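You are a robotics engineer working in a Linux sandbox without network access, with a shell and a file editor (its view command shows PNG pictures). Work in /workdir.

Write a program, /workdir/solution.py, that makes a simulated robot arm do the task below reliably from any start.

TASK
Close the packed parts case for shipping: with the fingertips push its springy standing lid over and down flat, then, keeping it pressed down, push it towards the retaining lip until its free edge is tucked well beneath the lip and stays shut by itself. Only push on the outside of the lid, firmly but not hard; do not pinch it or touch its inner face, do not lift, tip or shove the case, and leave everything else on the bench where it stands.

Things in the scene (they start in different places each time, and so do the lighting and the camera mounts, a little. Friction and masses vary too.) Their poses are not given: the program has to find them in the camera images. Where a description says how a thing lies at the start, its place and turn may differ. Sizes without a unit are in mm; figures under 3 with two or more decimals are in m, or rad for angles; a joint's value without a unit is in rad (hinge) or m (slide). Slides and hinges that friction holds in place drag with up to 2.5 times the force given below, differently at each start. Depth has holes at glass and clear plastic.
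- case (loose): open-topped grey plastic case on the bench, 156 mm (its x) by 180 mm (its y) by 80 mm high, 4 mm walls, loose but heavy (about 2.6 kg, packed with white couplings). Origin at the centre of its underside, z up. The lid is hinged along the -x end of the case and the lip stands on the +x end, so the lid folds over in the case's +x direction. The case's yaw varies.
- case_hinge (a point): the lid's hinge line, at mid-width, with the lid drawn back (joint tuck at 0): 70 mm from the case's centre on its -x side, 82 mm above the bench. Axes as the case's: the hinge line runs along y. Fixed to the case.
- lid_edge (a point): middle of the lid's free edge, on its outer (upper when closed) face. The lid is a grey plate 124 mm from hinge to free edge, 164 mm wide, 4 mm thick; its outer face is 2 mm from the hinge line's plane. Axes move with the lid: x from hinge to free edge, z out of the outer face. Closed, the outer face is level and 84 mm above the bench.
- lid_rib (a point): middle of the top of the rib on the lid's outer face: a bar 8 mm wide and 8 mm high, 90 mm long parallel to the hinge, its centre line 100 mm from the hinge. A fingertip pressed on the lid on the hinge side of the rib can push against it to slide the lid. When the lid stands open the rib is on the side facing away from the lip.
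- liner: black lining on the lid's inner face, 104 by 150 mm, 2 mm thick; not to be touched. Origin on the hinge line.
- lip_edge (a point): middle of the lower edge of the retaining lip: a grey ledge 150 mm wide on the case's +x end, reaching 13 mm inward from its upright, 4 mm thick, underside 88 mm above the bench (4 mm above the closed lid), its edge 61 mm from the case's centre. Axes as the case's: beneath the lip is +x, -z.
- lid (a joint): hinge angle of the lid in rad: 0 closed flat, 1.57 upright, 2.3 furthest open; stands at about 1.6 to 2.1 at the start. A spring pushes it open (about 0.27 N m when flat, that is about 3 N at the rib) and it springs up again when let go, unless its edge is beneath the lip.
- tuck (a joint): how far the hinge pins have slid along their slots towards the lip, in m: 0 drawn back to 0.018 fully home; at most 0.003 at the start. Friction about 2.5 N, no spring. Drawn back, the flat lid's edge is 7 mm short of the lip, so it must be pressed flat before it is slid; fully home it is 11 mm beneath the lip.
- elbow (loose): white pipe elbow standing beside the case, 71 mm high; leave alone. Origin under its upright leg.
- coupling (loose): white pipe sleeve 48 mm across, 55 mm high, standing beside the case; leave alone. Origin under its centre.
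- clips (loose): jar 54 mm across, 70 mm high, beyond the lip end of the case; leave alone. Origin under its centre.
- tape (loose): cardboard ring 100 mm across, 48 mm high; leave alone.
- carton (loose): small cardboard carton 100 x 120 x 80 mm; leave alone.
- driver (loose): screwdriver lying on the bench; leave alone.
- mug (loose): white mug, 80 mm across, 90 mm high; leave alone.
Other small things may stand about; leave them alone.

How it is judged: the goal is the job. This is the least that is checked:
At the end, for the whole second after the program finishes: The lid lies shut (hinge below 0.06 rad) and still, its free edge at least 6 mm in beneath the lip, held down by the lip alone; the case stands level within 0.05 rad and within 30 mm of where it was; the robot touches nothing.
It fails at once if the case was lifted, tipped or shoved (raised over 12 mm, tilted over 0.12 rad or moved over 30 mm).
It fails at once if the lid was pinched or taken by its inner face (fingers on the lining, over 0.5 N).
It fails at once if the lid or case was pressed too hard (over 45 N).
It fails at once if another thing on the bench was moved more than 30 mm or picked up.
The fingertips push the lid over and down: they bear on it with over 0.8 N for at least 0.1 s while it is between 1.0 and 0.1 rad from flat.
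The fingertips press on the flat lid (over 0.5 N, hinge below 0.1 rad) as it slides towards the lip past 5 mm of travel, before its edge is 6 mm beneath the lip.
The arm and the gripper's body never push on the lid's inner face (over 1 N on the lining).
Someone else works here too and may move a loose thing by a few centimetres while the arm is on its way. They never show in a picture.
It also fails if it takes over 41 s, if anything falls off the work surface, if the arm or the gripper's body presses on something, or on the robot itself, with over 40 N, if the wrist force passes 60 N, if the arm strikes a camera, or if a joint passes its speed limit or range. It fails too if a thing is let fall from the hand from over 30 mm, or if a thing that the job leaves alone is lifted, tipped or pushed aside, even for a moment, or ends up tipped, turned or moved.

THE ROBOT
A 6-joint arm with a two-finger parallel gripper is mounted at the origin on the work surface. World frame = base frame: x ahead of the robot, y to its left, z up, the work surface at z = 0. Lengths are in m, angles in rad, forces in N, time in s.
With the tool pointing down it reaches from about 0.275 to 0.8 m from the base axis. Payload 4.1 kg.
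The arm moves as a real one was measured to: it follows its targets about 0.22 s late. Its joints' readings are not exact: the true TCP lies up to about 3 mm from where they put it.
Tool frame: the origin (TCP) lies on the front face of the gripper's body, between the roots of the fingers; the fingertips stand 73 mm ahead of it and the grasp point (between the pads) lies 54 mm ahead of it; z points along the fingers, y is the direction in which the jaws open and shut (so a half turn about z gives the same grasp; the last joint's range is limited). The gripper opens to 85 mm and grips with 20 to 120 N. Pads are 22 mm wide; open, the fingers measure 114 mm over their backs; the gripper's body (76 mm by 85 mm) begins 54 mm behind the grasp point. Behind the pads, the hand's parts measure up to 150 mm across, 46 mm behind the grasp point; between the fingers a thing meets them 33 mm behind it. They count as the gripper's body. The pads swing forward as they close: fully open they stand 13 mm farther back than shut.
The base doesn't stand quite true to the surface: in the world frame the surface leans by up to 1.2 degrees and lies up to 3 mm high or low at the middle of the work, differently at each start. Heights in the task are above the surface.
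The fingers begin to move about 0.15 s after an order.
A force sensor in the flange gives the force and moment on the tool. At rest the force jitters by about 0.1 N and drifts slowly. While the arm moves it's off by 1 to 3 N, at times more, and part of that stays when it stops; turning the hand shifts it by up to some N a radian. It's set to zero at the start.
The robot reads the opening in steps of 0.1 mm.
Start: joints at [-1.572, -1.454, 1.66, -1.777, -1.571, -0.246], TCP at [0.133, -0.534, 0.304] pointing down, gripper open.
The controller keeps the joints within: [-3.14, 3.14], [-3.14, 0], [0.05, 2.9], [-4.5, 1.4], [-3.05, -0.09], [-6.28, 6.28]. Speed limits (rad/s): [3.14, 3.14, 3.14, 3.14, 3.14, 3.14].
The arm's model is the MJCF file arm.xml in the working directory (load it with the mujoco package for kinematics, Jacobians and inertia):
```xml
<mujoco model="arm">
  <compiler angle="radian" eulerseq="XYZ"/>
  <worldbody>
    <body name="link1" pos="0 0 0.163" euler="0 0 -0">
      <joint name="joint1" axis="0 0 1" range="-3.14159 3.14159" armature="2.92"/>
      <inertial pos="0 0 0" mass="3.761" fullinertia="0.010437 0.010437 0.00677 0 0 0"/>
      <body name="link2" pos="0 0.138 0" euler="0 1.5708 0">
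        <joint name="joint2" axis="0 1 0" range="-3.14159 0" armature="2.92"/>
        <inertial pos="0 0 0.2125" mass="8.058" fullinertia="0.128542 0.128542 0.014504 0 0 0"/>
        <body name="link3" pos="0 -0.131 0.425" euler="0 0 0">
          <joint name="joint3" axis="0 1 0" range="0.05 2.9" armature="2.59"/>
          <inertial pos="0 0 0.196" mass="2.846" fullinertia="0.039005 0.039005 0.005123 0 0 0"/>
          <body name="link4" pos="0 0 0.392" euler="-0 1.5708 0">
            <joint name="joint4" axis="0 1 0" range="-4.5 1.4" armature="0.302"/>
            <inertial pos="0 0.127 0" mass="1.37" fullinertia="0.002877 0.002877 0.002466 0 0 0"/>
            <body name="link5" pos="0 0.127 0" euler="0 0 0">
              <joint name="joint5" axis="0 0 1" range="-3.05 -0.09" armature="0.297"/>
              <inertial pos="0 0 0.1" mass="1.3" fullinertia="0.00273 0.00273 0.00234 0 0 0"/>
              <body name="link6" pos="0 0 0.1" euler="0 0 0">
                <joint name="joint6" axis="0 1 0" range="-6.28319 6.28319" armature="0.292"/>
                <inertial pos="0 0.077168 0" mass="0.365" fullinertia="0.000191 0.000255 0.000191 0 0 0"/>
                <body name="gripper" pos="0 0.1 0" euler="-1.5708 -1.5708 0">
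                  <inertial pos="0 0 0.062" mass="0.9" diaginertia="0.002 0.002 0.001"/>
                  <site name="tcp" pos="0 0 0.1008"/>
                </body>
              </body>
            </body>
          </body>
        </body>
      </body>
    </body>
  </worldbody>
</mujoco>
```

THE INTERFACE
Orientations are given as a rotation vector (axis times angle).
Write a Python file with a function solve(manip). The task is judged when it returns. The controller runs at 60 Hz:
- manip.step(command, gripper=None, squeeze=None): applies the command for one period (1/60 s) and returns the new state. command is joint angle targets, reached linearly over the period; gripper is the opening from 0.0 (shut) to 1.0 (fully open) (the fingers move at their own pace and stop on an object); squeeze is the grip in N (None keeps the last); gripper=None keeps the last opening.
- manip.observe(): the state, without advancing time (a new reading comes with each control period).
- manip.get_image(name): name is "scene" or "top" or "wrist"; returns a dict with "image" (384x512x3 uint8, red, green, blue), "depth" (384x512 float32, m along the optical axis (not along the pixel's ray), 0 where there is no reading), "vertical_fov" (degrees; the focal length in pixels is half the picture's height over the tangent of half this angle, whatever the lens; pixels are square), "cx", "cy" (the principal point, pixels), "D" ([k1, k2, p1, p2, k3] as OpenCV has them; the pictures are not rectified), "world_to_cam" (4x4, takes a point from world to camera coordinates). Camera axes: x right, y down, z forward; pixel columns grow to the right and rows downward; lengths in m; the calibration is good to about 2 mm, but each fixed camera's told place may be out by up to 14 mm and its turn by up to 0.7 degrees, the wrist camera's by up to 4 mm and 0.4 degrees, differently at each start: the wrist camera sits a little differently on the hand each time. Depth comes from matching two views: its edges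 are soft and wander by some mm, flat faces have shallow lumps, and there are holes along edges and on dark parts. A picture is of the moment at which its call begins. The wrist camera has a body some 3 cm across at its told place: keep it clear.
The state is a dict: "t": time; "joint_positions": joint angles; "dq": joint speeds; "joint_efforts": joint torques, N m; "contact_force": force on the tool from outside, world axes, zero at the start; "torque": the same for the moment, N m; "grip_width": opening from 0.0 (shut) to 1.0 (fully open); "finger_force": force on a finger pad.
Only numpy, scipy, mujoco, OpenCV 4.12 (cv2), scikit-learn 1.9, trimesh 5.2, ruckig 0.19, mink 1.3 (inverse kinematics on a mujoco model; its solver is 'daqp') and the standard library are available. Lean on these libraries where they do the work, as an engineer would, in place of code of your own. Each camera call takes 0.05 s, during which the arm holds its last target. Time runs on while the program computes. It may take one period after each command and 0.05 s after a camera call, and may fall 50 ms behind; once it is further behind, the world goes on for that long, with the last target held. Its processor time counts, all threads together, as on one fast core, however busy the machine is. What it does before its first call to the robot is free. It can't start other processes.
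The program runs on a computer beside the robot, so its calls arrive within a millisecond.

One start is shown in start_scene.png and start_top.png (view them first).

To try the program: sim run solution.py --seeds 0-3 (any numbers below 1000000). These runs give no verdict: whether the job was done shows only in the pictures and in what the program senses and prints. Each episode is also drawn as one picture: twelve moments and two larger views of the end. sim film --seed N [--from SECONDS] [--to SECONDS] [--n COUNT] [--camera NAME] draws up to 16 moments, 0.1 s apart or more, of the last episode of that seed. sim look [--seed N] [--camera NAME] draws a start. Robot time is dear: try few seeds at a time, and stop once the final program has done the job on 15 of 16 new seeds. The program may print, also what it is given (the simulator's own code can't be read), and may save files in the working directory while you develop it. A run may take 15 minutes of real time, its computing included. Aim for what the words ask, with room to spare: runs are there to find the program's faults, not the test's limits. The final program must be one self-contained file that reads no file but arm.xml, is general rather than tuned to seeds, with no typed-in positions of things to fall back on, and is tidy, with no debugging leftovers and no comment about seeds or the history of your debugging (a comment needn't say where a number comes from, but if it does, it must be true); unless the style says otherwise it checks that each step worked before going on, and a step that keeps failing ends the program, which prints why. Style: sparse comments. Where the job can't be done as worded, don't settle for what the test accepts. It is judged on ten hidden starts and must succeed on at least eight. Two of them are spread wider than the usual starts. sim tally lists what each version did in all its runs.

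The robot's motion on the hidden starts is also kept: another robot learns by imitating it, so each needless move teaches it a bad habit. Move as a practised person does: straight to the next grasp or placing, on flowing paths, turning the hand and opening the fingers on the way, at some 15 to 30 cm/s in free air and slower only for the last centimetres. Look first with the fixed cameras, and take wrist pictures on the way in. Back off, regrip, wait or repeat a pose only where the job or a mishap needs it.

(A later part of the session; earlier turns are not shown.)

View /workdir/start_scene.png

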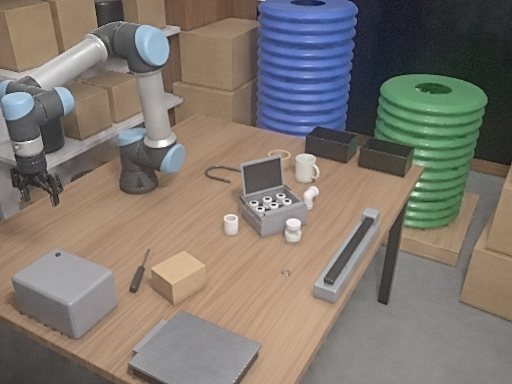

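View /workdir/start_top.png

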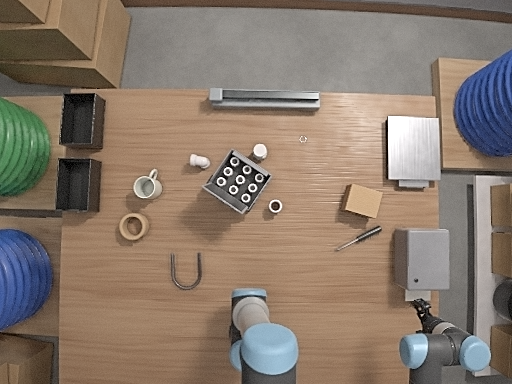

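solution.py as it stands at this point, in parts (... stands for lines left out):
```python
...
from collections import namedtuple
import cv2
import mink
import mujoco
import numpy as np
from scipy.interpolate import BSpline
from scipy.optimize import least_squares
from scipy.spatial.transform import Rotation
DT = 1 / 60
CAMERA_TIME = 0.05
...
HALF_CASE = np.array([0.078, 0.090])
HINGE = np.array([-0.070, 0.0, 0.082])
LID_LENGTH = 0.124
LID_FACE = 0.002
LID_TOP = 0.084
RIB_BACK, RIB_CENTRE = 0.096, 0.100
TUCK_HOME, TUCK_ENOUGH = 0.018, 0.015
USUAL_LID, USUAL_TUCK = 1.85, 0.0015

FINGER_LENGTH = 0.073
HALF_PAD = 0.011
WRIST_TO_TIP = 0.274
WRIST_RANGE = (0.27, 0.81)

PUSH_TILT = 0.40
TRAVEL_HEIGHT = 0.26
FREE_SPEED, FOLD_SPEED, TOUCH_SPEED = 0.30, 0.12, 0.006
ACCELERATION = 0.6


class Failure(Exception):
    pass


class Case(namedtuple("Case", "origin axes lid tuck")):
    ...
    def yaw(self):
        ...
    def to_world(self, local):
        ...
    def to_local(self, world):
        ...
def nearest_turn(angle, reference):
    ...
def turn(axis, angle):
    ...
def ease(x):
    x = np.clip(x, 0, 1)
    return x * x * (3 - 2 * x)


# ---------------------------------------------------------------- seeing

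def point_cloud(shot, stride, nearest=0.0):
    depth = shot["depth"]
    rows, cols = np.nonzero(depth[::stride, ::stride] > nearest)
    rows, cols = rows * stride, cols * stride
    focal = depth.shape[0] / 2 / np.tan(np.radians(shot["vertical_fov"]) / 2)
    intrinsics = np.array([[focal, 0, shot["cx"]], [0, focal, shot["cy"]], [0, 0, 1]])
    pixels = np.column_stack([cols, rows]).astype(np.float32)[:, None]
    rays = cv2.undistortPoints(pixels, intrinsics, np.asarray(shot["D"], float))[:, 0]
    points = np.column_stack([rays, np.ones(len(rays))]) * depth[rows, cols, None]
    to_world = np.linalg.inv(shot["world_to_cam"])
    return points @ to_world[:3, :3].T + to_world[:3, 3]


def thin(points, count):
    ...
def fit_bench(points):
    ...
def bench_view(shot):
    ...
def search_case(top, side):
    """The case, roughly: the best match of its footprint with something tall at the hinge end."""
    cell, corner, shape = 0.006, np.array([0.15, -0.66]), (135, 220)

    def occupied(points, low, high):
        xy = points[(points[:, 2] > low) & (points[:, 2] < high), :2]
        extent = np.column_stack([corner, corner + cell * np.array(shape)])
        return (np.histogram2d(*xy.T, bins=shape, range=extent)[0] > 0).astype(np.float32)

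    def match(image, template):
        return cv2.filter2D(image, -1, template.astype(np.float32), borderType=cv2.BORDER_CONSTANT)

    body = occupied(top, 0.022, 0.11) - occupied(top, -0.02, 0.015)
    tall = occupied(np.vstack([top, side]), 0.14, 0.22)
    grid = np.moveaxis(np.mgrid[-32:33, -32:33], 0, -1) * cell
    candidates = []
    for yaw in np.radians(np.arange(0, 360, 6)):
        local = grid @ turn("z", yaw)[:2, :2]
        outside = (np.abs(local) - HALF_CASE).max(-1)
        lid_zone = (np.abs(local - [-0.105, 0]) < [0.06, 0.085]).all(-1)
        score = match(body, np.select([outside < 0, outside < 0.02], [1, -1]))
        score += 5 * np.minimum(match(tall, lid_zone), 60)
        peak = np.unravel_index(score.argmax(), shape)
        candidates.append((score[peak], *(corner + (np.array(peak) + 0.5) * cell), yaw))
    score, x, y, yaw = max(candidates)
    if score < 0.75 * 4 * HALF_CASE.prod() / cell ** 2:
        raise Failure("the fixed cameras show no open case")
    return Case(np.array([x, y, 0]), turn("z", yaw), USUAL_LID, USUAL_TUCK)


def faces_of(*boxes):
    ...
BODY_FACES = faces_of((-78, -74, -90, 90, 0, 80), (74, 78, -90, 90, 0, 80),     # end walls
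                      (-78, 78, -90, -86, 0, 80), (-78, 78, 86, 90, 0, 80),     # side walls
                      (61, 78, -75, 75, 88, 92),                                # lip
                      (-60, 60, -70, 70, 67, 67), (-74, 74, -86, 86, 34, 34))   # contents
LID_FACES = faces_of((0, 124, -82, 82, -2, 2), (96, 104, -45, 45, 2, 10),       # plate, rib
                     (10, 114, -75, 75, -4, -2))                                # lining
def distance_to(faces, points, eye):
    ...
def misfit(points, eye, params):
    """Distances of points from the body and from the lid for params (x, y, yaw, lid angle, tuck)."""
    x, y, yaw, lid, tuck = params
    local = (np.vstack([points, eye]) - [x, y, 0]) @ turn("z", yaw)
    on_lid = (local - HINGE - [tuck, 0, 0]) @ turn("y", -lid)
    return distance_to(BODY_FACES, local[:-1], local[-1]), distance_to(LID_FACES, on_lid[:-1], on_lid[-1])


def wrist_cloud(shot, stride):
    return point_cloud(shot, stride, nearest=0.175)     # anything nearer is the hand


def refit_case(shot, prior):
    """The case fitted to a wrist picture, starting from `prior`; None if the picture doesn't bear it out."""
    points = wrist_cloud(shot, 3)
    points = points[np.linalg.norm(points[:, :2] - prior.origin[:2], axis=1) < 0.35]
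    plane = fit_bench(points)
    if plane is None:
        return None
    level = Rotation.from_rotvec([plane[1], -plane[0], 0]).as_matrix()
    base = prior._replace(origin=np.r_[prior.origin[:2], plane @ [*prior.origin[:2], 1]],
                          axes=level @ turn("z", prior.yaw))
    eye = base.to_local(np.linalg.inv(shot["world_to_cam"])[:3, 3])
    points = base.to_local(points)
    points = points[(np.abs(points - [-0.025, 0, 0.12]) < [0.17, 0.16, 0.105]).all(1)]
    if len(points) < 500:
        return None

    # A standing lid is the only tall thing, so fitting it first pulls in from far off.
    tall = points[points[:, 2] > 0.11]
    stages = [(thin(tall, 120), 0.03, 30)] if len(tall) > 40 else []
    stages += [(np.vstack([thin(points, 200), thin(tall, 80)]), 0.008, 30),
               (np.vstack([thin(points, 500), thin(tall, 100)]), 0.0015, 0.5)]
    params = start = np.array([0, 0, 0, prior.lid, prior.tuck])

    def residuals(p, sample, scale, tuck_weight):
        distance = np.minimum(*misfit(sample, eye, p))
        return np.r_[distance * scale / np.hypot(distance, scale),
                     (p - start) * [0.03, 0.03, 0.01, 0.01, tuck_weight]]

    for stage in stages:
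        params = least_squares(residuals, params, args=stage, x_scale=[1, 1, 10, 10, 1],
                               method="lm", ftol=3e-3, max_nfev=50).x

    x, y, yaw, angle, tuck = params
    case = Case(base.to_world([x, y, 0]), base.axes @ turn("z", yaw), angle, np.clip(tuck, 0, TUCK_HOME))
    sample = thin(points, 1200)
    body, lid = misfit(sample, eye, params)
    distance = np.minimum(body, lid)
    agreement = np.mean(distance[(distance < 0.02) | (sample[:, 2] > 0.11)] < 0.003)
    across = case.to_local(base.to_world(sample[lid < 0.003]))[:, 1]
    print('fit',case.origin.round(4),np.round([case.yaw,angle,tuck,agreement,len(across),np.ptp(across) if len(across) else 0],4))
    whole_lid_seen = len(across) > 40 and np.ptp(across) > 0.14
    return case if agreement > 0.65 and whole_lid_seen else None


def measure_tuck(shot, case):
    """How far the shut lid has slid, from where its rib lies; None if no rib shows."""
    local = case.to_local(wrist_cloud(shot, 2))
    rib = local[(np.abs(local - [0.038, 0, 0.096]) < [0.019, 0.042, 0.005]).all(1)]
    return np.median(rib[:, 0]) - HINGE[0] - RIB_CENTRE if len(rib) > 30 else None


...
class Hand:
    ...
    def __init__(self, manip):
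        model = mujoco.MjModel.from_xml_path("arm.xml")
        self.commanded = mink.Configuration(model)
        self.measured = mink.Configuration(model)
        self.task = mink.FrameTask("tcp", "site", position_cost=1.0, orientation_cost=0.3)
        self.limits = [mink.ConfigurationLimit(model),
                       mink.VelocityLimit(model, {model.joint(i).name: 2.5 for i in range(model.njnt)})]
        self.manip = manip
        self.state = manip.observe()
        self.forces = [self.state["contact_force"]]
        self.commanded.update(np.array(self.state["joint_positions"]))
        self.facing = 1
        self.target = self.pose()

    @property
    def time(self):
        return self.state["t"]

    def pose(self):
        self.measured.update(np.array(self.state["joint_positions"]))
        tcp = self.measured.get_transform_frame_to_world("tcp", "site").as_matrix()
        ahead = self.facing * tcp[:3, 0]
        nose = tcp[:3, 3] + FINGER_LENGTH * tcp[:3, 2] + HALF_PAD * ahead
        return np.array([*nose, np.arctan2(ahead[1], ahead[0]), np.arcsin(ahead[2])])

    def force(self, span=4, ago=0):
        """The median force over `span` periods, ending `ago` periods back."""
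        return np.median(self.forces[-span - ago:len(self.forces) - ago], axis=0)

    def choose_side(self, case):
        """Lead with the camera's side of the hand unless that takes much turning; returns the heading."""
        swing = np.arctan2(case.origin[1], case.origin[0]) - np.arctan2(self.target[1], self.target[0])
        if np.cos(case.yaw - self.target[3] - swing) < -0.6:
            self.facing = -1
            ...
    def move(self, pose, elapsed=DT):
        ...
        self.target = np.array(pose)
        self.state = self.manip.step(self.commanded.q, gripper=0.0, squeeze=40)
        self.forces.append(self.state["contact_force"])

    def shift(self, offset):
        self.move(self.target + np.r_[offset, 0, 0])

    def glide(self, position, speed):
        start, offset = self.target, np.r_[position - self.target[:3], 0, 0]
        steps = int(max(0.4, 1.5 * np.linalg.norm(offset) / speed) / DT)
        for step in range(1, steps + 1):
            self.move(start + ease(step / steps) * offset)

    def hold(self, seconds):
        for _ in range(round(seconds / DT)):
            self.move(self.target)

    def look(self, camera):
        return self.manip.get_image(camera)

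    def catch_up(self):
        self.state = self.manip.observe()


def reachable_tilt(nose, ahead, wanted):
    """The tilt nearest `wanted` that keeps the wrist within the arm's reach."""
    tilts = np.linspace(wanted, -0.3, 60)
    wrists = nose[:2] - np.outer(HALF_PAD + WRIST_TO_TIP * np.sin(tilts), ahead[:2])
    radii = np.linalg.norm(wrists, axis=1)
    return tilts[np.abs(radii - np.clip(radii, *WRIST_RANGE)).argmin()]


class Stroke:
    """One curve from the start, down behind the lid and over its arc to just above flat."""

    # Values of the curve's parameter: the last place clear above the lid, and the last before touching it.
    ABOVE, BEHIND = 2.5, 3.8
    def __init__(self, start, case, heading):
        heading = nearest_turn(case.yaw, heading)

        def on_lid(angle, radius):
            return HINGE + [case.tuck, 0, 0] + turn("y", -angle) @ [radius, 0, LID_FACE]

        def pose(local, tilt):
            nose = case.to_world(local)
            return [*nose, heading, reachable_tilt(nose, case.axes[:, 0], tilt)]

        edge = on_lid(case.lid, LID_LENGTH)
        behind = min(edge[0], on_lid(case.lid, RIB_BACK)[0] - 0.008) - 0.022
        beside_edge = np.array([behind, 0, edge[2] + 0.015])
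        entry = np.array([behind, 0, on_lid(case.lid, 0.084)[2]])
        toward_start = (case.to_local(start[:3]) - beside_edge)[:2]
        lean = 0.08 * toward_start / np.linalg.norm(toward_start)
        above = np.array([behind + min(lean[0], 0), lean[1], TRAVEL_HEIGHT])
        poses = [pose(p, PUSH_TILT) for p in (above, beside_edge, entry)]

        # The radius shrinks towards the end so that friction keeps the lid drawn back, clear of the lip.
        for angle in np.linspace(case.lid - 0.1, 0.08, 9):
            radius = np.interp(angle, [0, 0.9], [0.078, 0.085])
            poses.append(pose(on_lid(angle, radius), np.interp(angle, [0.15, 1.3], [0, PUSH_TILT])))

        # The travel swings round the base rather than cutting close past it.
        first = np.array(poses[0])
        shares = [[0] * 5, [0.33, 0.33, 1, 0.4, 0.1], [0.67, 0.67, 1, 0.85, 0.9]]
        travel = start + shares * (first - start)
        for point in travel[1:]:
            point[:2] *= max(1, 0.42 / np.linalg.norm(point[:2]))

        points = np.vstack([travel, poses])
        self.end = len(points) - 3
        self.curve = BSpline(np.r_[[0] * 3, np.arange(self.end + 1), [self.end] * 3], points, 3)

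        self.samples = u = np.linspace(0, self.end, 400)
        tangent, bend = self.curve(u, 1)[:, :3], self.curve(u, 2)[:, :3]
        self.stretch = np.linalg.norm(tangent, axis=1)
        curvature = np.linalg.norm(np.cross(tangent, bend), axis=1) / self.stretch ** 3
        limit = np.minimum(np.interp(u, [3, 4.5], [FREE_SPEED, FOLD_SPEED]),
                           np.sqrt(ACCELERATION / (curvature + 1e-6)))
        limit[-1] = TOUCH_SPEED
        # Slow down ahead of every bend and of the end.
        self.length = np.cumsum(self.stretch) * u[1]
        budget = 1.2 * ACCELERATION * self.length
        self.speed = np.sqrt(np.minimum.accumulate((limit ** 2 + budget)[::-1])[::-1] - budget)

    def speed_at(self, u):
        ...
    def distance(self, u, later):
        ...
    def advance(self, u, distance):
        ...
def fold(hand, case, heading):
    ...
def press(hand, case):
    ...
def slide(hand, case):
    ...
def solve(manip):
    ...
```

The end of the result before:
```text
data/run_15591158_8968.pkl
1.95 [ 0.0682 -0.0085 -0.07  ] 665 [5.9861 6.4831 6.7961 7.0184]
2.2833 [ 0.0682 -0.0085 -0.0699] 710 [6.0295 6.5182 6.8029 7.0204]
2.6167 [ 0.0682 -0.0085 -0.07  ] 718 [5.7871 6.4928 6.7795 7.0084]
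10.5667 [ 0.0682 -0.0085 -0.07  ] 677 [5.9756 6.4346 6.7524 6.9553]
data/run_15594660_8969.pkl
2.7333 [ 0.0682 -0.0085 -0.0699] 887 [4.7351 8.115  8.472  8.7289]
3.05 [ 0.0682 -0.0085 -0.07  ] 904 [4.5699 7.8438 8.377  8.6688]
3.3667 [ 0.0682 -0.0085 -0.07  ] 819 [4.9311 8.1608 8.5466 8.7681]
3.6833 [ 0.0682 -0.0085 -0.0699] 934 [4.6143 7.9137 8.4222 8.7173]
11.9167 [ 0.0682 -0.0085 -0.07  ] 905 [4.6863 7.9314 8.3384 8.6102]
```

```bash
cd /workdir; python - <<'E'
s=open('solution.py').read()
def rep(a,b):
    global s
    assert s.count(a)==1,a
    s=s.replace(a,b)
rep('''USUAL_LID, USUAL_TUCK = 1.85, 0.0015
''','''LID_HELD, LID_SHUT = 0.03, 0.06
USUAL_LID, USUAL_TUCK = 1.85, 0.0015
''')
rep('''WRIST_RANGE = (0.27, 0.81)
''','''WRIST_RANGE = (0.25, 0.81)
CAMERA_OFFSET = 0.068
HAND_DEPTH = 0.175      # in a wrist picture, anything nearer is the hand
''')
rep('''FREE_SPEED, FOLD_SPEED, TOUCH_SPEED = 0.30, 0.12, 0.006
ACCELERATION = 0.6
''','''PRESS_RADIUS = 0.080
FREE_SPEED, FOLD_SPEED, SLIDE_SPEED, TOUCH_SPEED = 0.30, 0.12, 0.035, 0.010
ACCELERATION = 0.6
TOUCH_FORCE, HOME_FORCE, BLOCKED_FORCE = 3.5, 2.5, 18.0
ATTEMPTS, LAST_START = 3, 28.0
''')
rep('''def point_cloud(shot, stride, nearest=0.0):
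    depth = shot["depth"]
    rows, cols = np.nonzero(depth[::stride, ::stride] > nearest)
''','''def point_cloud(shot, stride, near=0.0, far=np.inf):
    depth = shot["depth"]
    sparse = depth[::stride, ::stride]
    rows, cols = np.nonzero((sparse > near) & (sparse < far))
    if not len(rows):
        return np.empty((0, 3))
''')
rep('''def wrist_cloud(shot, stride):
    return point_cloud(shot, stride, nearest=0.175)     # anything nearer is the hand


''','')
rep('wrist_cloud(shot, 3)','point_cloud(shot, 3, near=HAND_DEPTH)')
rep('wrist_cloud(shot, 2)','point_cloud(shot, 2, near=HAND_DEPTH)')
rep("""    print('fit',case.origin.round(4),np.round([case.yaw,angle,tuck,agreement,len(across),np.ptp(across) if len(across) else 0],4))
""","""    print('fit',case.origin.round(4),np.round([case.yaw,angle,tuck,agreement,len(across),np.ptp(across) if len(across) else 0],4).tolist())  #DBG
""")
rep('''        self.facing = 1
        self.target = self.pose()

    @property''','''        self.facing = 1
        self.camera_error = None
        self.target = self.pose()

    @property''')
rep('''    def pose(self):
        self.measured.update(np.array(self.state["joint_positions"]))
        tcp = self.measured.get_transform_frame_to_world("tcp", "site").as_matrix()
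''','''    def tcp(self):
        self.measured.update(np.array(self.state["joint_positions"]))
        return self.measured.get_transform_frame_to_world("tcp", "site").as_matrix()

    def pose(self):
        tcp = self.tcp()
''')
rep('''    def force(self, span=4, ago=0):
        """The median force over `span` periods, ending `ago` periods back."""
        return np.median(self.forces[-span - ago:len(self.forces) - ago], axis=0)
''','''    def force_rise(self):
        """The force now, less that of a moment ago: the sensor's zero wanders too much to be used."""
        return np.median(self.forces[-3:], axis=0) - np.median(self.forces[-27:-12], axis=0)
''')
rep('''self.forces = [self.state["contact_force"]]''','''self.forces = [self.state["contact_force"]] * 27''')
rep('''    def look(self, camera):
        return self.manip.get_image(camera)
''','''    def look(self):
        """A wrist picture, its camera shifted so that the sides of the pads show where they really are."""
        tcp = self.tcp()
        shot = self.manip.get_image("wrist")
        if self.camera_error is None and self.state["grip_width"] < 0.02:
            points = (point_cloud(shot, 2, far=HAND_DEPTH) - tcp[:3, 3]) @ tcp[:3, :3]
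            pads = points[(np.abs(points - [HALF_PAD, 0, 0.052]) < [0.009, 0.012, 0.011]).all(1)]
            if len(pads) > 40:
                self.camera_error = np.percentile(pads[:, 0], 90) - HALF_PAD
                print('camera error',self.camera_error)  #DBG
        shift = np.eye(4)
        shift[:3, 3] = (self.camera_error or 0) * tcp[:3, 0]
        return {**shot, "world_to_cam": shot["world_to_cam"] @ shift}
''')
rep('''    def hold(self, seconds):''','''    def stop(self, offset=0):
        """Drop what is left of the commanded motion."""
        self.move(np.r_[self.pose()[:3] + offset, self.target[3:]])

    def hold(self, seconds):''')
rep("ABOVE, BEHIND = 2.5, 3.8","ABOVE, BEHIND = 2.6, 3.8")
rep('''        lean = 0.08 * toward_start / np.linalg.norm(toward_start)
''','''        lean = toward_start * 0.08 / max(0.16, np.linalg.norm(toward_start))
''')
rep("[0.078, 0.085]","[PRESS_RADIUS - 0.002, 0.085]")
rep("max(1, 0.42 / np.linalg.norm(point[:2]))","max(1, min(0.42, np.linalg.norm(start[:2])) / np.linalg.norm(point[:2]))")
rep("self.stretch = np.linalg.norm(tangent, axis=1)","self.stretch = np.linalg.norm(tangent, axis=1) + 1e-6")
s=s[:s.index('def fold(')]+'''def fold(hand, case, heading, confirmed):
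    """Travel to the lid and fold it nearly flat, steering by wrist pictures on the way in.

    Returns the latest view of the case and whether the stroke was completed.
    """
    start = hand.target
    stroke = Stroke(start, case, heading)
    hand.catch_up()
    clock = next_picture = hand.time
    u = speed = waited = 0
    corrections = []
    while u < stroke.end:
        near = np.linalg.norm(hand.pose()[:2] - case.to_world(HINGE)[:2]) < 0.24
        picture_due = near and u < stroke.BEHIND and hand.time > next_picture
        # Aim at the middle of the time for which the camera call will hold this target.
        now = hand.time + DT + picture_due * CAMERA_TIME / 2
        elapsed, clock = now - clock, now

        # Don't go down beside the lid until its place is sure and the path has caught up with it.
        pending = sum((offset * (1 - ease((now - since) / span)) for offset, since, span in corrections), np.zeros(5))
        limit = stroke.speed_at(u)
        if not confirmed or np.linalg.norm(pending[:3]) > 0.015:
            limit = min(limit, np.sqrt(2 * ACCELERATION * max(0, stroke.distance(u, stroke.ABOVE))))
        speed = np.clip(limit, speed - 2 * ACCELERATION * elapsed, speed + ACCELERATION * elapsed)
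        u = stroke.advance(u, speed * elapsed)
        hand.move(stroke.curve(u) + pending, elapsed)

        waited += elapsed * (speed == 0 and not confirmed)
        if waited > 0.8:
            print("The wrist camera has not found the case.")
            return case, False
        if np.linalg.norm(hand.force_rise()) > BLOCKED_FORCE:
            print("Something blocked the stroke.")
            hand.stop()
            return case, False

        if picture_due:
            print('pic',hand.time,round(u,2),round(speed,3))  #DBG
            next_picture = hand.time + 0.25
            seen = refit_case(hand.look(), case)
            if seen is not None and seen.lid > 1:
                case, confirmed, old = seen, True, stroke
                stroke = Stroke(start, case, heading)
                offset = old.curve(u) - stroke.curve(u)
                corrections.append((offset, clock, 0.35 + 5 * np.linalg.norm(offset[:3])))
            hand.catch_up()
    return case, True


def touch_down(hand, case):
    """Lower until the lid stops and lean on it lightly; returns the height above flat, or None."""
    up = case.axes[:, 2]
    while case.to_local(hand.target[:3])[2] > LID_TOP - 0.012:
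        hand.shift(-up * TOUCH_SPEED * DT)
        height = case.to_local(hand.pose()[:3])[2] - LID_TOP
        if height < 0.012 and hand.force_rise() @ up > TOUCH_FORCE:
            hand.stop(-0.0002 * up)
            print('contact',hand.time,height)  #DBG
            return height
    print("The lid was not felt coming down flat.")
    return None


def press_flat(hand, case):
    height = touch_down(hand, case)
    if height is not None and height > 0.005:
        print("The lid seems to lie on top of the lip: drawing it back.")
        hand.glide(hand.target[:3] + case.axes @ [-0.016, 0, -0.0005], SLIDE_SPEED)
        height = touch_down(hand, case)
    return height is not None


def slide_home(hand, case):
    """Push the rib to the end of its travel and no further: the case itself slides almost as easily."""
    ahead = case.axes[:, 0]
    home = HINGE[0] + TUCK_HOME + RIB_BACK
    speed = 0
    while (to_go := home + 0.001 - case.to_local(hand.pose()[:3])[0]) > 0.0005:
        lead = home + 0.002 - case.to_local(hand.target[:3])[0]
        speed = min(speed + 0.15 * DT, SLIDE_SPEED, max(0.6 * TOUCH_SPEED, 4 * lead))
        hand.shift(ahead * speed * DT)
        resistance = -hand.force_rise() @ ahead
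        if resistance > (HOME_FORCE if to_go < 0.003 else BLOCKED_FORCE) or lead < -0.003:
            break
    print('home',hand.time,to_go,resistance)  #DBG
    hand.stop(-0.0005 * ahead)


def release(hand, case):
    """Lift off; returns the case if the lid is then seen to stay shut, else None."""
    hand.glide(case.to_world([0.030, 0, LID_TOP + 0.08]), FREE_SPEED * 2 / 3)
    for _ in range(2):
        hand.hold(0.15)
        shot = hand.look()
        seen = refit_case(shot, case._replace(lid=LID_HELD, tuck=TUCK_HOME))
        if seen is not None and seen.lid < LID_SHUT and (tuck := measure_tuck(shot, seen)) is not None:
            return seen._replace(tuck=tuck)
        hand.catch_up()
    print("The lid was not seen to stay shut.")
    return None


def look_from_above(hand, case):
    """After a mishap: rise clear, bring the camera over the hinge and find the case afresh."""
    hand.glide(np.r_[hand.target[:2], TRAVEL_HEIGHT], FREE_SPEED)
    hand.glide(case.to_world([HINGE[0] - hand.facing * CAMERA_OFFSET, 0, TRAVEL_HEIGHT + 0.02]), FREE_SPEED, tilt=0)
    hand.hold(0.4)
    shot = hand.look()
    for lid, quarter in ((USUAL_LID, 0), (LID_HELD, 0), (USUAL_LID, 2), (USUAL_LID, 1), (USUAL_LID, 3)):
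        seen = refit_case(shot, case._replace(axes=turn("z", case.yaw + quarter * np.pi / 2), lid=lid))
        if seen is not None:
            return seen
    raise Failure("the case cannot be made out from above")


def close_case(hand, case):
    heading = hand.choose_side(case)
    for attempt in range(ATTEMPTS):
        if case.lid > LID_SHUT:
            case, on_lid = fold(hand, case, heading, confirmed=attempt > 0)
        else:
            hand.glide(case.to_world([HINGE[0] + case.tuck + PRESS_RADIUS, 0, LID_TOP + 0.015]), FOLD_SPEED)
            on_lid = True
        hand.manip.note=case  #DBG
        shut = None
        if on_lid:
            if press_flat(hand, case):
                slide_home(hand, case)
            shut = release(hand, case)
        case = shut or look_from_above(hand, case)
        if case.lid < LID_SHUT and case.tuck >= TUCK_ENOUGH:
            return case
        if hand.time > LAST_START:
            break
    raise Failure(f"the lid would not stay tucked (angle {case.lid:.2f} rad, slid {1000 * case.tuck:.0f} mm)")


def solve(manip):
    hand = Hand(manip)
    try:
        case = search_case(bench_view(manip.get_image("top")), bench_view(manip.get_image("scene")))
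        print(case.origin,case.yaw)  #DBG
        case = close_case(hand, case)
        print(f"Shut: lid at {case.lid:.3f} rad, slid {1000 * case.tuck:.1f} of {1000 * TUCK_HOME:.0f} mm.")
    except Failure as failure:
        print("Stopped:", failure)
'''
rep('''    def glide(self, position, speed):
        start, offset = self.target, np.r_[position - self.target[:3], 0, 0]
        steps = int(max(0.4, 1.5 * np.linalg.norm(offset) / speed) / DT)
''','''    def glide(self, position, speed):
        """A straight move that ends with the fingers pointing down."""
        start = self.target
        offset = np.r_[position, start[3], 0] - start
        steps = int(max(0.4, 2 * abs(offset[4]), 1.5 * np.linalg.norm(offset[:3]) / speed) / DT)
''')
rep("FREE_SPEED, tilt=0)","FREE_SPEED)")
open('work.py','w').write(s)
E
cat > mk.sh <<'E'
cat work.py rec.py > dev.py
grep -v '#DBG' work.py > solution.py
E
sh mk.sh
cat > fake.py <<'E'
# offline stand-in: lagging kinematic arm, ray-cast depth, no contact
import sys,pickle,glob,io,contextlib,time
import solution as S, numpy as np, mujoco, cv2
from solution import turn,Case,HINGE
m=mujoco.MjModel.from_xml_path('arm.xml');D=mujoco.MjData(m)
ref=pickle.load(open('data/cap0.pkl','rb'));W=ref['wrist2']
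def fk(q):
    D.qpos[:]=q;mujoco.mj_kinematics(m,D);T=np.eye(4);T[:3,:3]=D.site_xmat[0].reshape(3,3);T[:3,3]=D.site_xpos[0];return T
mount=np.linalg.inv(fk(ref['s']['joint_positions']))@np.linalg.inv(W['world_to_cam'])
mask=cv2.morphologyEx(((W['depth']<.19)&(W['depth']>0)).astype(np.uint8),cv2.MORPH_CLOSE,np.ones((15,15)))>0
fl=192/np.tan(np.radians(69)/2);u,v=np.meshgrid(np.arange(0,512,3),np.arange(0,384,3));rays=np.stack([(u-255)/fl,(v-191)/fl,1+0*u],-1).reshape(-1,3)
body=[(-78,-74,-90,90,0,80),(74,78,-90,90,0,80),(-78,78,-90,-86,0,80),(-78,78,86,90,0,80),(61,78,-75,75,88,92),(-74,74,-86,86,0,34),(-5e3,5e3,-5e3,5e3,-10,0),(-30,20,110,160,0,55),(-30,20,-170,-120,0,70),(105,155,-25,25,0,70)]+[(x-15,x+15,y-15,y+15,0,67) for x in(-45,0,45) for y in(-55,0,55)]
lid=[(0,124,-82,82,-2,2),(96,104,-45,45,2,10)]
def cast(B,o,d):
    best=np.full(len(d),9.)
    for b in np.reshape(B,(-1,3,2))/1000:
        t0=(b[:,0]-o)/d;t1=(b[:,1]-o)/d;a=np.minimum(t0,t1).max(1);z=np.maximum(t0,t1).min(1)
        best=np.where((a<z)&(a>0),np.minimum(best,a),best)
    return best
class Fake:
    def __init__(s,case,moved,tm):
        s.q=np.array(ref['s']['joint_positions']);s.buf=[s.q]*6;s.t=0.3;s.c0=case;s.c1=moved;s.tm=tm;s.log=[];s.hit=False
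    @property
    def c(s):
        s.hit|=np.linalg.norm(fk(s.q)[:2,3]-s.c0.origin[:2])<s.tm
        return s.c1 if s.hit else s.c0
    def observe(s): return dict(t=s.t,joint_positions=s.q,contact_force=np.zeros(3),grip_width=1)
    def step(s,c,**k):
        s.buf.append(np.array(c));s.q=s.q+(s.buf.pop(0)-s.q)*.125;s.t+=1/60;s.log.append((s.q,np.array(c),s.c));return s.observe()
    def get_image(s,n):
        T=fk(s.q)@mount;c=s.c;o=c.to_local(T[:3,3]);d=rays@T[:3,:3].T@c.axes;R=turn('y',-c.lid)
        z=np.minimum(cast(body,o,d),cast(lid,(o-HINGE)@R,d@R)).reshape(u.shape);z+=np.random.randn(*z.shape)*.0005
        dep=np.zeros((384,512),np.float32);dep[::3,::3]=z;dep[mask]=0
        for _ in range(3): s.step(s.buf[-1])
        return dict(depth=dep,vertical_fov=69,cx=255,cy=191,D=np.zeros(5),world_to_cam=np.linalg.inv(T))
def trial(k):
    r=np.random.default_rng(k);p=np.array([r.uniform(.43,.70),r.uniform(-.22,.22),0]);yaw=r.uniform(-np.pi,np.pi)
    c=Case(p,turn('z',yaw),r.uniform(1.58,2.15),0.)
    a=r.uniform(0,7);mv=c._replace(origin=p+(k%2)*.04*np.array([np.cos(a),np.sin(a),0]))
    f=Fake(c,mv,r.uniform(.25,.5));h=S.Hand(f)
    g=Case(p+np.r_[r.uniform(-.018,.018,2),0],turn('z',yaw+r.uniform(-.07,.07)),1.85,.0015)
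    err=[0];mv0=h.move
    def move(pose,e=S.DT):
        mv0(pose,e);T=fk(h.commanded.q);err.append(np.linalg.norm(T[:3,3]+.073*T[:3,2]+.011*h.facing*T[:3,0]-pose[:3]))
    h.move=move
    with contextlib.redirect_stdout(io.StringIO()): e,ok=S.fold(h,g,h.choose_side(g),False)
    Q=np.array([l[0] for l in f.log]);c=f.c
    N=np.array([(lambda T:T[:3,3]+.073*T[:3,2]+.011*h.facing*T[:3,0])(fk(q)) for q in Q]);L=c.to_local(N)
    sp=np.linalg.norm(np.diff(N,axis=0),axis=1)*60;i=np.argmax(L[:,2]<.17) if ok else len(sp)
    edge=HINGE+turn('y',-c.lid)@[.124,0,0];j=np.argmax(L[:,2]<edge[2])
    T=fk(Q[i]);tilt=np.arcsin(h.facing*T[2,0])
    flag=(not ok) or max(err)>.002 or np.linalg.norm(e.origin-c.origin)>.004 or edge[0]-L[j,0]<.012 or sp[60:i].min()<.07
    return f"{'!!' if flag else '  '}{k} p{c.origin[:2].round(2)} yaw{np.degrees(yaw):.0f} lid{c.lid:.2f} face{h.facing} ok{ok} T{f.t:.1f} fit{np.linalg.norm(e.origin-c.origin)*1e3:.1f} ik{max(err)*1e3:.1f} q3 {Q[:,2].min():.2f}-{Q[:,2].max():.2f} dq{abs(np.diff(Q,axis=0)).max()*60:.2f} gap{(edge[0]-L[j,0])*1e3:.0f} vmin{sp[60:i].min():.2f} tilt{tilt:.2f}"
if __name__=='__main__':
    from multiprocessing import Pool
    for l in Pool(4).map(trial,range(int(sys.argv[1]))): print(l)
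E
export OMP_NUM_THREADS=1 OPENBLAS_NUM_THREADS=1; time python fake.py 200 > fk.txt; grep -c . fk.txt; grep '!!' fk.txt; head -20 fk.txt
```

```text
200
!!3 p[ 0.48 -0.09] yaw108 lid1.91 face1 okTrue T4.4 fit0.0 ik9.8 q3 1.35-2.00 dq2.50 gap27 vmin0.11 tilt0.40
!!9 p[ 0.68 -0.13] yaw37 lid2.02 face1 okTrue T5.0 fit0.1 ik0.0 q3 1.48-1.90 dq0.98 gap29 vmin0.07 tilt0.40
!!14 p[ 0.65 -0.06] yaw73 lid2.07 face1 okTrue T5.2 fit0.0 ik0.0 q3 1.40-1.77 dq1.38 gap28 vmin0.04 tilt0.40
!!18 p[0.54 0.1 ] yaw-79 lid1.63 face1 okTrue T5.7 fit0.0 ik0.0 q3 1.62-2.09 dq1.05 gap31 vmin0.02 tilt0.40
!!19 p[0.52 0.22] yaw-81 lid1.61 face1 okTrue T6.1 fit0.0 ik0.0 q3 1.36-2.08 dq1.05 gap29 vmin0.05 tilt0.40
!!29 p[0.47 0.03] yaw7 lid1.73 face1 okTrue T5.0 fit0.1 ik0.0 q3 1.66-2.49 dq0.79 gap31 vmin0.07 tilt0.37
!!31 p[ 0.68 -0.23] yaw62 lid1.85 face1 okTrue T4.6 fit0.1 ik0.0 q3 1.26-1.69 dq1.67 gap-3 vmin0.06 tilt0.40
!!45 p[ 0.55 -0.  ] yaw95 lid2.04 face1 okTrue T5.0 fit0.0 ik0.0 q3 1.43-1.87 dq1.56 gap27 vmin0.06 tilt0.40
!!55 p[0.62 0.15] yaw-101 lid1.71 face1 okTrue T6.3 fit0.0 ik0.0 q3 0.76-1.99 dq1.23 gap28 vmin0.05 tilt0.40
!!61 p[0.49 0.12] yaw62 lid1.98 face1 okTrue T5.1 fit0.0 ik0.0 q3 1.66-2.22 dq1.14 gap29 vmin0.06 tilt0.40
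!!63 p[0.59 0.26] yaw-109 lid1.87 face-1 okTrue T6.8 fit0.1 ik0.0 q3 0.65-1.87 dq1.02 gap24 vmin0.02 tilt0.34
!!77 p[0.62 0.05] yaw-92 lid1.77 face1 okTrue T6.1 fit0.0 ik0.0 q3 1.25-1.99 dq1.02 gap25 vmin0.05 tilt0.40
!!87 p[0.54 0.13] yaw-118 lid1.85 face-1 okTrue T6.1 fit0.2 ik0.0 q3 0.88-1.85 dq0.91 gap24 vmin0.05 tilt0.40
!!93 p[ 0.69 -0.02] yaw-15 lid1.83 face1 okTrue T5.3 fit0.0 ik0.0 q3 1.49-2.12 dq0.85 gap27 vmin0.03 tilt0.40
!!95 p[0.54 0.19] yaw-99 lid1.80 face1 okTrue T6.2 fit0.1 ik0.0 q3 1.11-2.05 dq1.12 gap25 vmin0.04 tilt0.40
!!104 p[0.66 0.08] yaw-102 lid1.65 face1 okTrue T5.9 fit0.0 ik0.0 q3 0.91-1.99 dq1.06 gap31 vmin0.05 tilt0.40
!!107 p[ 0.57 -0.02] yaw1 lid2.00 face1 okTrue T5.4 fit0.1 ik0.0 q3 1.66-2.41 dq0.94 gap25 vmin0.05 tilt0.40
!!109 p[0.56 0.12] yaw90 lid1.77 face1 okTrue T5.1 fit0.1 ik0.0 q3 1.63-1.92 dq1.32 gap29 vmin0.03 tilt0.40
!!111 p[ 0.5  -0.18] yaw2 lid1.96 face1 okTrue T4.6 fit0.0 ik0.0 q3 1.66-2.39 dq1.08 gap27 vmin0.04 tilt0.40
!!117 p[ 0.63 -0.17] yaw37 lid1.79 face1 okTrue T4.6 fit0.0 ik0.0 q3 1.60-1.83 dq1.17 gap28 vmin0.04 tilt0.40
!!125 p[0.69 0.02] yaw-40 lid1.68 face1 okTrue T5.5 fit0.0 ik0.0 q3 1.49-2.13 dq0.94 gap29 vmin0.07 tilt0.40
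!!127 p[ 0.42 -0.1 ] yaw-72 lid2.10 face1 okTrue T5.7 fit0.0 ik0.0 q3 1.66-2.29 dq1.23 gap22 vmin0.06 tilt0.40
!!134 p[0.69 0.  ] yaw16 lid2.02 face1 okTrue T5.3 fit0.1 ik0.0 q3 1.50-2.11 dq0.78 gap28 vmin0.03 tilt0.40
!!136 p[ 0.46 -0.19] yaw-138 lid1.79 face1 okTrue T5.0 fit0.0 ik0.0 q3 1.29-1.99 dq1.68 gap26 vmin0.06 tilt0.40
!!142 p[ 0.44 -0.17] yaw53 lid2.13 face1 okTrue T3.9 fit0.0 ik18.0 q3 1.66-2.11 dq2.90 gap30 vmin0.12 tilt0.40
!!154 p[0.59 0.07] yaw-106 lid1.69 face1 okTrue T5.9 fit0.1 ik0.0 q3 1.15-2.02 dq1.14 gap29 vmin0.04 tilt0.40
!!161 p[0.53 0.07] yaw-94 lid1.73 face1 okTrue T5.7 fit0.1 ik0.0 q3 1.42-2.05 dq1.12 gap28 vmin0.05 tilt0.40
!!195 p[ 0.42 -0.22] yaw102 lid1.75 face1 okTrue T4.0 fit0.1 ik29.9 q3 1.35-2.04 dq2.97 gap28 vmin0.07 tilt0.40
  0 p[ 0.6 -0.1] yaw-165 lid1.59 face-1 okTrue T5.0 fit0.0 ik0.0 q3 0.59-1.70 dq1.08 gap30 vmin0.11 tilt0.39
  1 p[0.55 0.23] yaw-128 lid2.12 face-1 okTrue T6.4 fit0.0 ik0.0 q3 0.64-1.86 dq1.14 gap21 vmin0.11 tilt0.28
  2 p[ 0.5  -0.09] yaw113 lid1.63 face1 okTrue T4.3 fit0.0 ik0.0 q3 1.31-1.96 dq2.38 gap34 vmin0.11 tilt0.40
!!3 p[ 0.48 -0.09] yaw108 lid1.91 face1 okTrue T4.4 fit0.0 ik9.8 q3 1.35-2.00 dq2.50 gap27 vmin0.11 tilt0.40
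  4 p[0.68 0.  ] yaw171 lid1.63 face-1 okTrue T5.3 fit0.0 ik0.0 q3 0.66-1.71 dq1.15 gap29 vmin0.11 tilt0.10
  5 p[0.68 0.15] yaw6 lid1.74 face1 okTrue T5.1 fit0.1 ik0.0 q3 1.47-2.19 dq0.99 gap32 vmin0.11 tilt0.40
  6 p[ 0.58 -0.07] yaw-47 lid1.79 face1 okTrue T4.7 fit0.0 ik0.0 q3 1.66-2.19 dq1.15 gap24 vmin0.10 tilt0.40
  7 p[0.58 0.21] yaw99 lid1.71 face1 okTrue T5.0 fit0.0 ik0.0 q3 1.53-1.91 dq1.26 gap38 vmin0.11 tilt0.40
  8 p[0.52 0.21] yaw-65 lid2.03 face1 okTrue T6.0 fit0.1 ik0.0 q3 1.60-2.11 dq1.06 gap20 vmin0.10 tilt0.40
!!9 p[ 0.68 -0.13] yaw37 lid2.02 face1 okTrue T5.0 fit0.1 ik0.0 q3 1.48-1.90 dq0.98 gap29 vmin0.07 tilt0.40
  10 p[ 0.69 -0.13] yaw118 lid1.67 face-1 okTrue T4.7 fit0.1 ik0.0 q3 0.60-1.66 dq0.99 gap30 vmin0.11 tilt0.22
  11 p[0.49 0.03] yaw37 lid1.60 face1 okTrue T4.7 fit0.0 ik0.0 q3 1.66-2.34 dq1.67 gap39 vmin0.11 tilt0.40
  12 p[0.5 0.2] yaw-112 lid1.68 face-1 okTrue T5.7 fit0.1 ik0.0 q3 1.13-1.88 dq0.90 gap28 vmin0.11 tilt0.40
  13 p[0.7  0.18] yaw112 lid1.73 face1 okTrue T5.2 fit0.0 ik0.0 q3 0.87-1.83 dq1.22 gap32 vmin0.11 tilt0.40
!!14 p[ 0.65 -0.06] yaw73 lid2.07 face1 okTrue T5.2 fit0.0 ik0.0 q3 1.40-1.77 dq1.38 gap28 vmin0.04 tilt0.40
  15 p[0.59 0.11] yaw-56 lid1.61 face1 okTrue T5.3 fit0.0 ik0.0 q3 1.66-2.11 dq1.01 gap29 vmin0.10 tilt0.40
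  16 p[ 0.58 -0.03] yaw-146 lid1.78 face-1 okTrue T5.4 fit0.1 ik0.0 q3 0.72-1.74 dq0.97 gap25 vmin0.10 tilt0.40
  17 p[ 0.66 -0.11] yaw21 lid1.79 face1 okTrue T4.4 fit0.0 ik0.0 q3 1.56-2.01 dq1.01 gap36 vmin0.11 tilt0.40
!!18 p[0.54 0.1 ] yaw-79 lid1.63 face1 okTrue T5.7 fit0.0 ik0.0 q3 1.62-2.09 dq1.05 gap31 vmin0.02 tilt0.40
!!19 p[0.52 0.22] yaw-81 lid1.61 face1 okTrue T6.1 fit0.0 ik0.0 q3 1.36-2.08 dq1.05 gap29 vmin0.05 tilt0.40

real	0m31.179s
user	1m51.323s
sys	0m0.601s
```

```bash
cd /workdir; python - <<'E'
s=open('work.py').read()
def rep(a,b):
    global s
    assert s.count(a)==1,a
    s=s.replace(a,b)
rep("ACCELERATION = 0.6\n","TURN_SPEED, ACCELERATION = 1.8, 0.6\n")
rep('''        limit = np.minimum(np.interp(u, [3, 4.5], [FREE_SPEED, FOLD_SPEED]),
                           np.sqrt(ACCELERATION / (curvature + 1e-6)))
''','''        limit = np.min([np.interp(u, [3, 4.5], [FREE_SPEED, FOLD_SPEED]),
                        np.sqrt(ACCELERATION / (curvature + 1e-6)),
                        TURN_SPEED * self.stretch / (np.abs(self.curve(u, 1)[:, 3]) + 1e-6)], axis=0)
''')
rep("np.linalg.norm(pending[:3]) > 0.015","pending[:3] @ case.axes[:, 0] > 0.015")
rep('''    return Case(np.array([x, y, 0]), turn("z", yaw), USUAL_LID, USUAL_TUCK)
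''','''    case = Case(np.array([x, y, 0]), turn("z", yaw), USUAL_LID, USUAL_TUCK)
    lid = case.to_local(top) - HINGE
    lid = lid[(np.abs(lid - [-0.035, 0, 0.09]) < [0.06, 0.08, 0.04]).all(1)]
    if len(lid) > 20:
        case = case._replace(lid=np.median(np.arctan2(lid[:, 2], lid[:, 0])))
    return case
''')
rep('''- 0.008) - 0.022
''','''- 0.008) - 0.028
''')
rep("entry = np.array([behind, 0,","entry = np.array([behind + 0.006, 0,")
rep("< -0.6:","< -0.5:")
rep("[0.33, 0.33, 1, 0.4, 0.1], [0.67, 0.67, 1, 0.85, 0.9]","[0.33, 0.33, 1, 0.35, 0.1], [0.67, 0.67, 1, 0.8, 0.9]")
rep("print(case.origin,case.yaw)","print(case.origin,case.yaw,case.lid)")
open('work.py','w').write(s)
E
sh mk.sh; sed -i 's/,1.85,.0015)/,c.lid+r.uniform(-.08,.08),.0015)/' fake.py
export OMP_NUM_THREADS=1 OPENBLAS_NUM_THREADS=1; python fake.py 300 > fk.txt; grep '!!' fk.txt; sort -t't' -k1 fk.txt | awk '{print $NF}' | sort | uniq -c | head -8; grep -o 'q3 [0-9.]*' fk.txt | sort | head -3;  grep -o 'dq[0-9.]*' fk.txt | sort | tail -3
python - <<'E'
from solution import *
import pickle,glob
for f in sorted(glob.glob('old/run_*')):
    sh=pickle.load(open(f,'rb'))[1];print(search_case(bench_view(sh[0][2]),bench_view(sh[1][2])).lid)
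E
```

```text
!!18 p[0.54 0.1 ] yaw-79 lid1.63 face1 okTrue T5.5 fit0.0 ik0.0 q3 1.63-2.09 dq1.03 gap32 vmin0.06 tilt0.40
!!19 p[0.52 0.22] yaw-81 lid1.61 face1 okTrue T6.1 fit0.0 ik0.0 q3 1.37-2.08 dq1.05 gap32 vmin0.06 tilt0.40
!!31 p[ 0.68 -0.23] yaw62 lid1.85 face1 okTrue T4.7 fit0.0 ik0.0 q3 1.25-1.70 dq1.51 gap5 vmin0.06 tilt0.40
!!63 p[0.59 0.26] yaw-109 lid1.87 face-1 okTrue T6.7 fit0.0 ik0.0 q3 0.63-1.87 dq1.08 gap26 vmin0.03 tilt0.34
!!77 p[0.62 0.05] yaw-92 lid1.77 face1 okTrue T6.0 fit0.0 ik0.0 q3 1.25-2.00 dq1.03 gap28 vmin0.06 tilt0.40
!!93 p[ 0.69 -0.02] yaw-15 lid1.83 face1 okTrue T5.2 fit0.0 ik0.0 q3 1.49-2.11 dq0.82 gap30 vmin0.03 tilt0.40
!!107 p[ 0.57 -0.02] yaw1 lid2.00 face1 okTrue T5.1 fit0.1 ik0.0 q3 1.66-2.42 dq0.95 gap27 vmin0.05 tilt0.40
!!109 p[0.56 0.12] yaw90 lid1.77 face1 okTrue T5.1 fit0.0 ik0.0 q3 1.63-1.93 dq1.23 gap32 vmin0.03 tilt0.40
!!117 p[ 0.63 -0.17] yaw37 lid1.79 face1 okTrue T4.6 fit0.1 ik0.0 q3 1.60-1.83 dq1.13 gap31 vmin0.04 tilt0.40
!!195 p[ 0.42 -0.22] yaw102 lid1.75 face-1 okTrue T4.0 fit0.0 ik0.0 q3 1.34-2.05 dq0.84 gap31 vmin0.04 tilt0.40
!!223 p[ 0.68 -0.08] yaw63 lid1.76 face1 okTrue T4.8 fit0.1 ik0.0 q3 1.49-1.83 dq1.20 gap31 vmin0.07 tilt0.40
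!!291 p[ 0.45 -0.03] yaw88 lid1.61 face1 okTrue T4.6 fit0.0 ik0.0 q3 1.66-2.13 dq1.59 gap22 vmin0.04 tilt0.40
      1 tilt-0.00
      1 tilt-0.02
      1 tilt-0.05
      1 tilt-0.06
      1 tilt-0.08
      1 tilt-0.09
      1 tilt-0.10
      1 tilt-0.11
q3 0.57
q3 0.58
q3 0.59
dq1.72
dq1.82
dq1.86
1.7992878684623494
1.755614930510678
1.9936449651892525
1.8518949132768288
```

```bash
cd /workdir; mv data/run_* old/; sim run dev.py --seeds 0,3,8,11
```

```text
seed 0: ran (9.77 s, 0.15 s of it while the program computed)
  peaks (forces smoothed over 0.04 s; joint_speed as a share of its limit): {'wrist_N': 11.83, 'joint_speed': 0.44}
  printed:
    [0.621 0.045 0.   ] 1.9896753472735358 1.9274269758014722
    pic 2.4333 1.82 0.3
    camera error -0.0034446455013633767
    fit [0.618  0.044  0.0047] [2.0265, 1.941, 0.0021, 0.7619, 173.0, 0.1582]
    pic 2.7167 2.44 0.281
    fit [0.6189 0.044  0.0047] [2.0266, 1.9419, 0.0021, 0.7898, 177.0, 0.1651]
    pic 3.0 3.28 0.193
    fit [0.6192 0.0437 0.0049] [2.0267, 1.9426, 0.0021, 0.8313, 227.0, 0.1644]
    contact 5.9833 -0.0015020150490503703
    home 7.6333 0.00040312713878231515 -0.3496155172487308
    fit [0.62   0.045  0.0054] [2.0258, 0.0366, 0.0178, 0.9638, 708.0, 0.1649]
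    Shut: lid at 0.037 rad, slid 18.0 of 18 mm.
    data/run_15916459_11252.pkl
seed 3: ran (9.4 s, 0.2 s of it while the program computed)
  peaks (forces smoothed over 0.04 s; joint_speed as a share of its limit): {'wrist_N': 10.94, 'joint_speed': 0.5}
  printed:
    [ 0.549 -0.153  0.   ] 1.5707963267948963 1.9406238152975848
    pic 2.0167 1.75 0.3
    camera error -0.00109324686749185
    fit [ 0.5491 -0.1452 -0.0015] [1.5984, 1.9663, 0.0012, 0.7752, 143.0, 0.0917]
    pic 2.3 2.39 0.176
    fit [ 0.5504 -0.1454 -0.0015] [1.6022, 1.9731, 0.0014, 0.7855, 115.0, 0.157]
    pic 2.5833 3.19 0.203
    fit [ 0.5508 -0.1456 -0.0014] [1.6025, 1.9716, 0.0013, 0.8231, 183.0, 0.166]
    contact 5.6 -0.0015266466862320222
    home 7.2667 0.0004121127607671776 0.5075755857346269
    fit [ 0.5508 -0.1445 -0.0006] [1.5967, 0.0368, 0.0178, 0.9697, 706.0, 0.1637]
    Shut: lid at 0.037 rad, slid 18.1 of 18 mm.
    data/run_15915402_11254.pkl
seed 8: ran (10.07 s, 0.13 s of it while the program computed)
  peaks (forces smoothed over 0.04 s; joint_speed as a share of its limit): {'wrist_N': 11.58, 'joint_speed': 0.31}
  printed:
    [0.549 0.165 0.   ] 2.9321531433504737 1.8518949132768288
    pic 2.75 1.61 0.3
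    camera error -0.0023370426730962048
    fit [5.473e-01 1.554e-01 2.000e-04] [2.9209, 1.851, 0.0016, 0.5613, 100.0, 0.1269]
    pic 3.0333 2.04 0.3
    fit [5.515e-01 1.742e-01 1.000e-04] [2.925, 1.8514, 0.0015, 0.8165, 304.0, 0.1652]
    pic 3.3167 2.67 0.221
    fit [5.516e-01 1.742e-01 1.000e-04] [2.924, 1.8522, 0.0018, 0.9027, 528.0, 0.1612]
    pic 3.6 3.55 0.169
    fit [5.519e-01 1.747e-01 1.000e-04] [2.9244, 1.8517, 0.0019, 0.9323, 667.0, 0.1616]
    contact 6.35 -0.0008241563488701753
    home 7.95 0.000957379672055815 2.8695505334637548
    fit [0.5513 0.1743 0.0006] [2.9245, 0.0397, 0.018, 0.9351, 744.0, 0.1664]
    Shut: lid at 0.040 rad, slid 16.3 of 18 mm.
    data/run_15918021_11253.pkl
seed 11: ran (9.11 s, 0.16 s of it while the program computed)
  peaks (forces smoothed over 0.04 s; joint_speed as a share of its limit): {'wrist_N': 10.98, 'joint_speed': 0.31}
  printed:
    [ 0.615 -0.063  0.   ] 2.4085543677521746 1.6924257073525166
    pic 2.2417 1.6 0.3
    camera error -0.0043373100350640875
    fit [ 0.6285 -0.0704 -0.0031] [2.4, 1.7062, 0.0011, 0.8013, 262.0, 0.1526]
    pic 2.525 2.13 0.3
    fit [ 0.6285 -0.071  -0.0029] [2.4026, 1.7036, 0.0009, 0.891, 546.0, 0.1641]
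    pic 2.8083 2.87 0.21
    fit [ 0.6274 -0.0734 -0.0028] [2.4009, 1.7085, 0.0016, 0.9219, 693.0, 0.1627]
    pic 3.0917 3.78 0.147
    fit [ 0.6287 -0.0724 -0.0027] [2.4006, 1.7101, 0.0017, 0.9481, 724.0, 0.1642]
    contact 5.475 0.001198827017285839
    home 7.0083 0.0016065149805351842 3.869708152970065
    fit [ 0.6303 -0.071  -0.0026] [2.4007, 0.0399, 0.0181, 0.9456, 746.0, 0.1654]
    Shut: lid at 0.040 rad, slid 16.3 of 18 mm.
    data/run_15916417_11256.pkl
seed 0 drawn, picture: /workdir/pics/film_14_0.png
seed 3 drawn, picture: /workdir/pics/film_14_3.png
seed 8 drawn, picture: /workdir/pics/film_14_8.png
seed 11 drawn, picture: /workdir/pics/film_14_11.png
4 run
```

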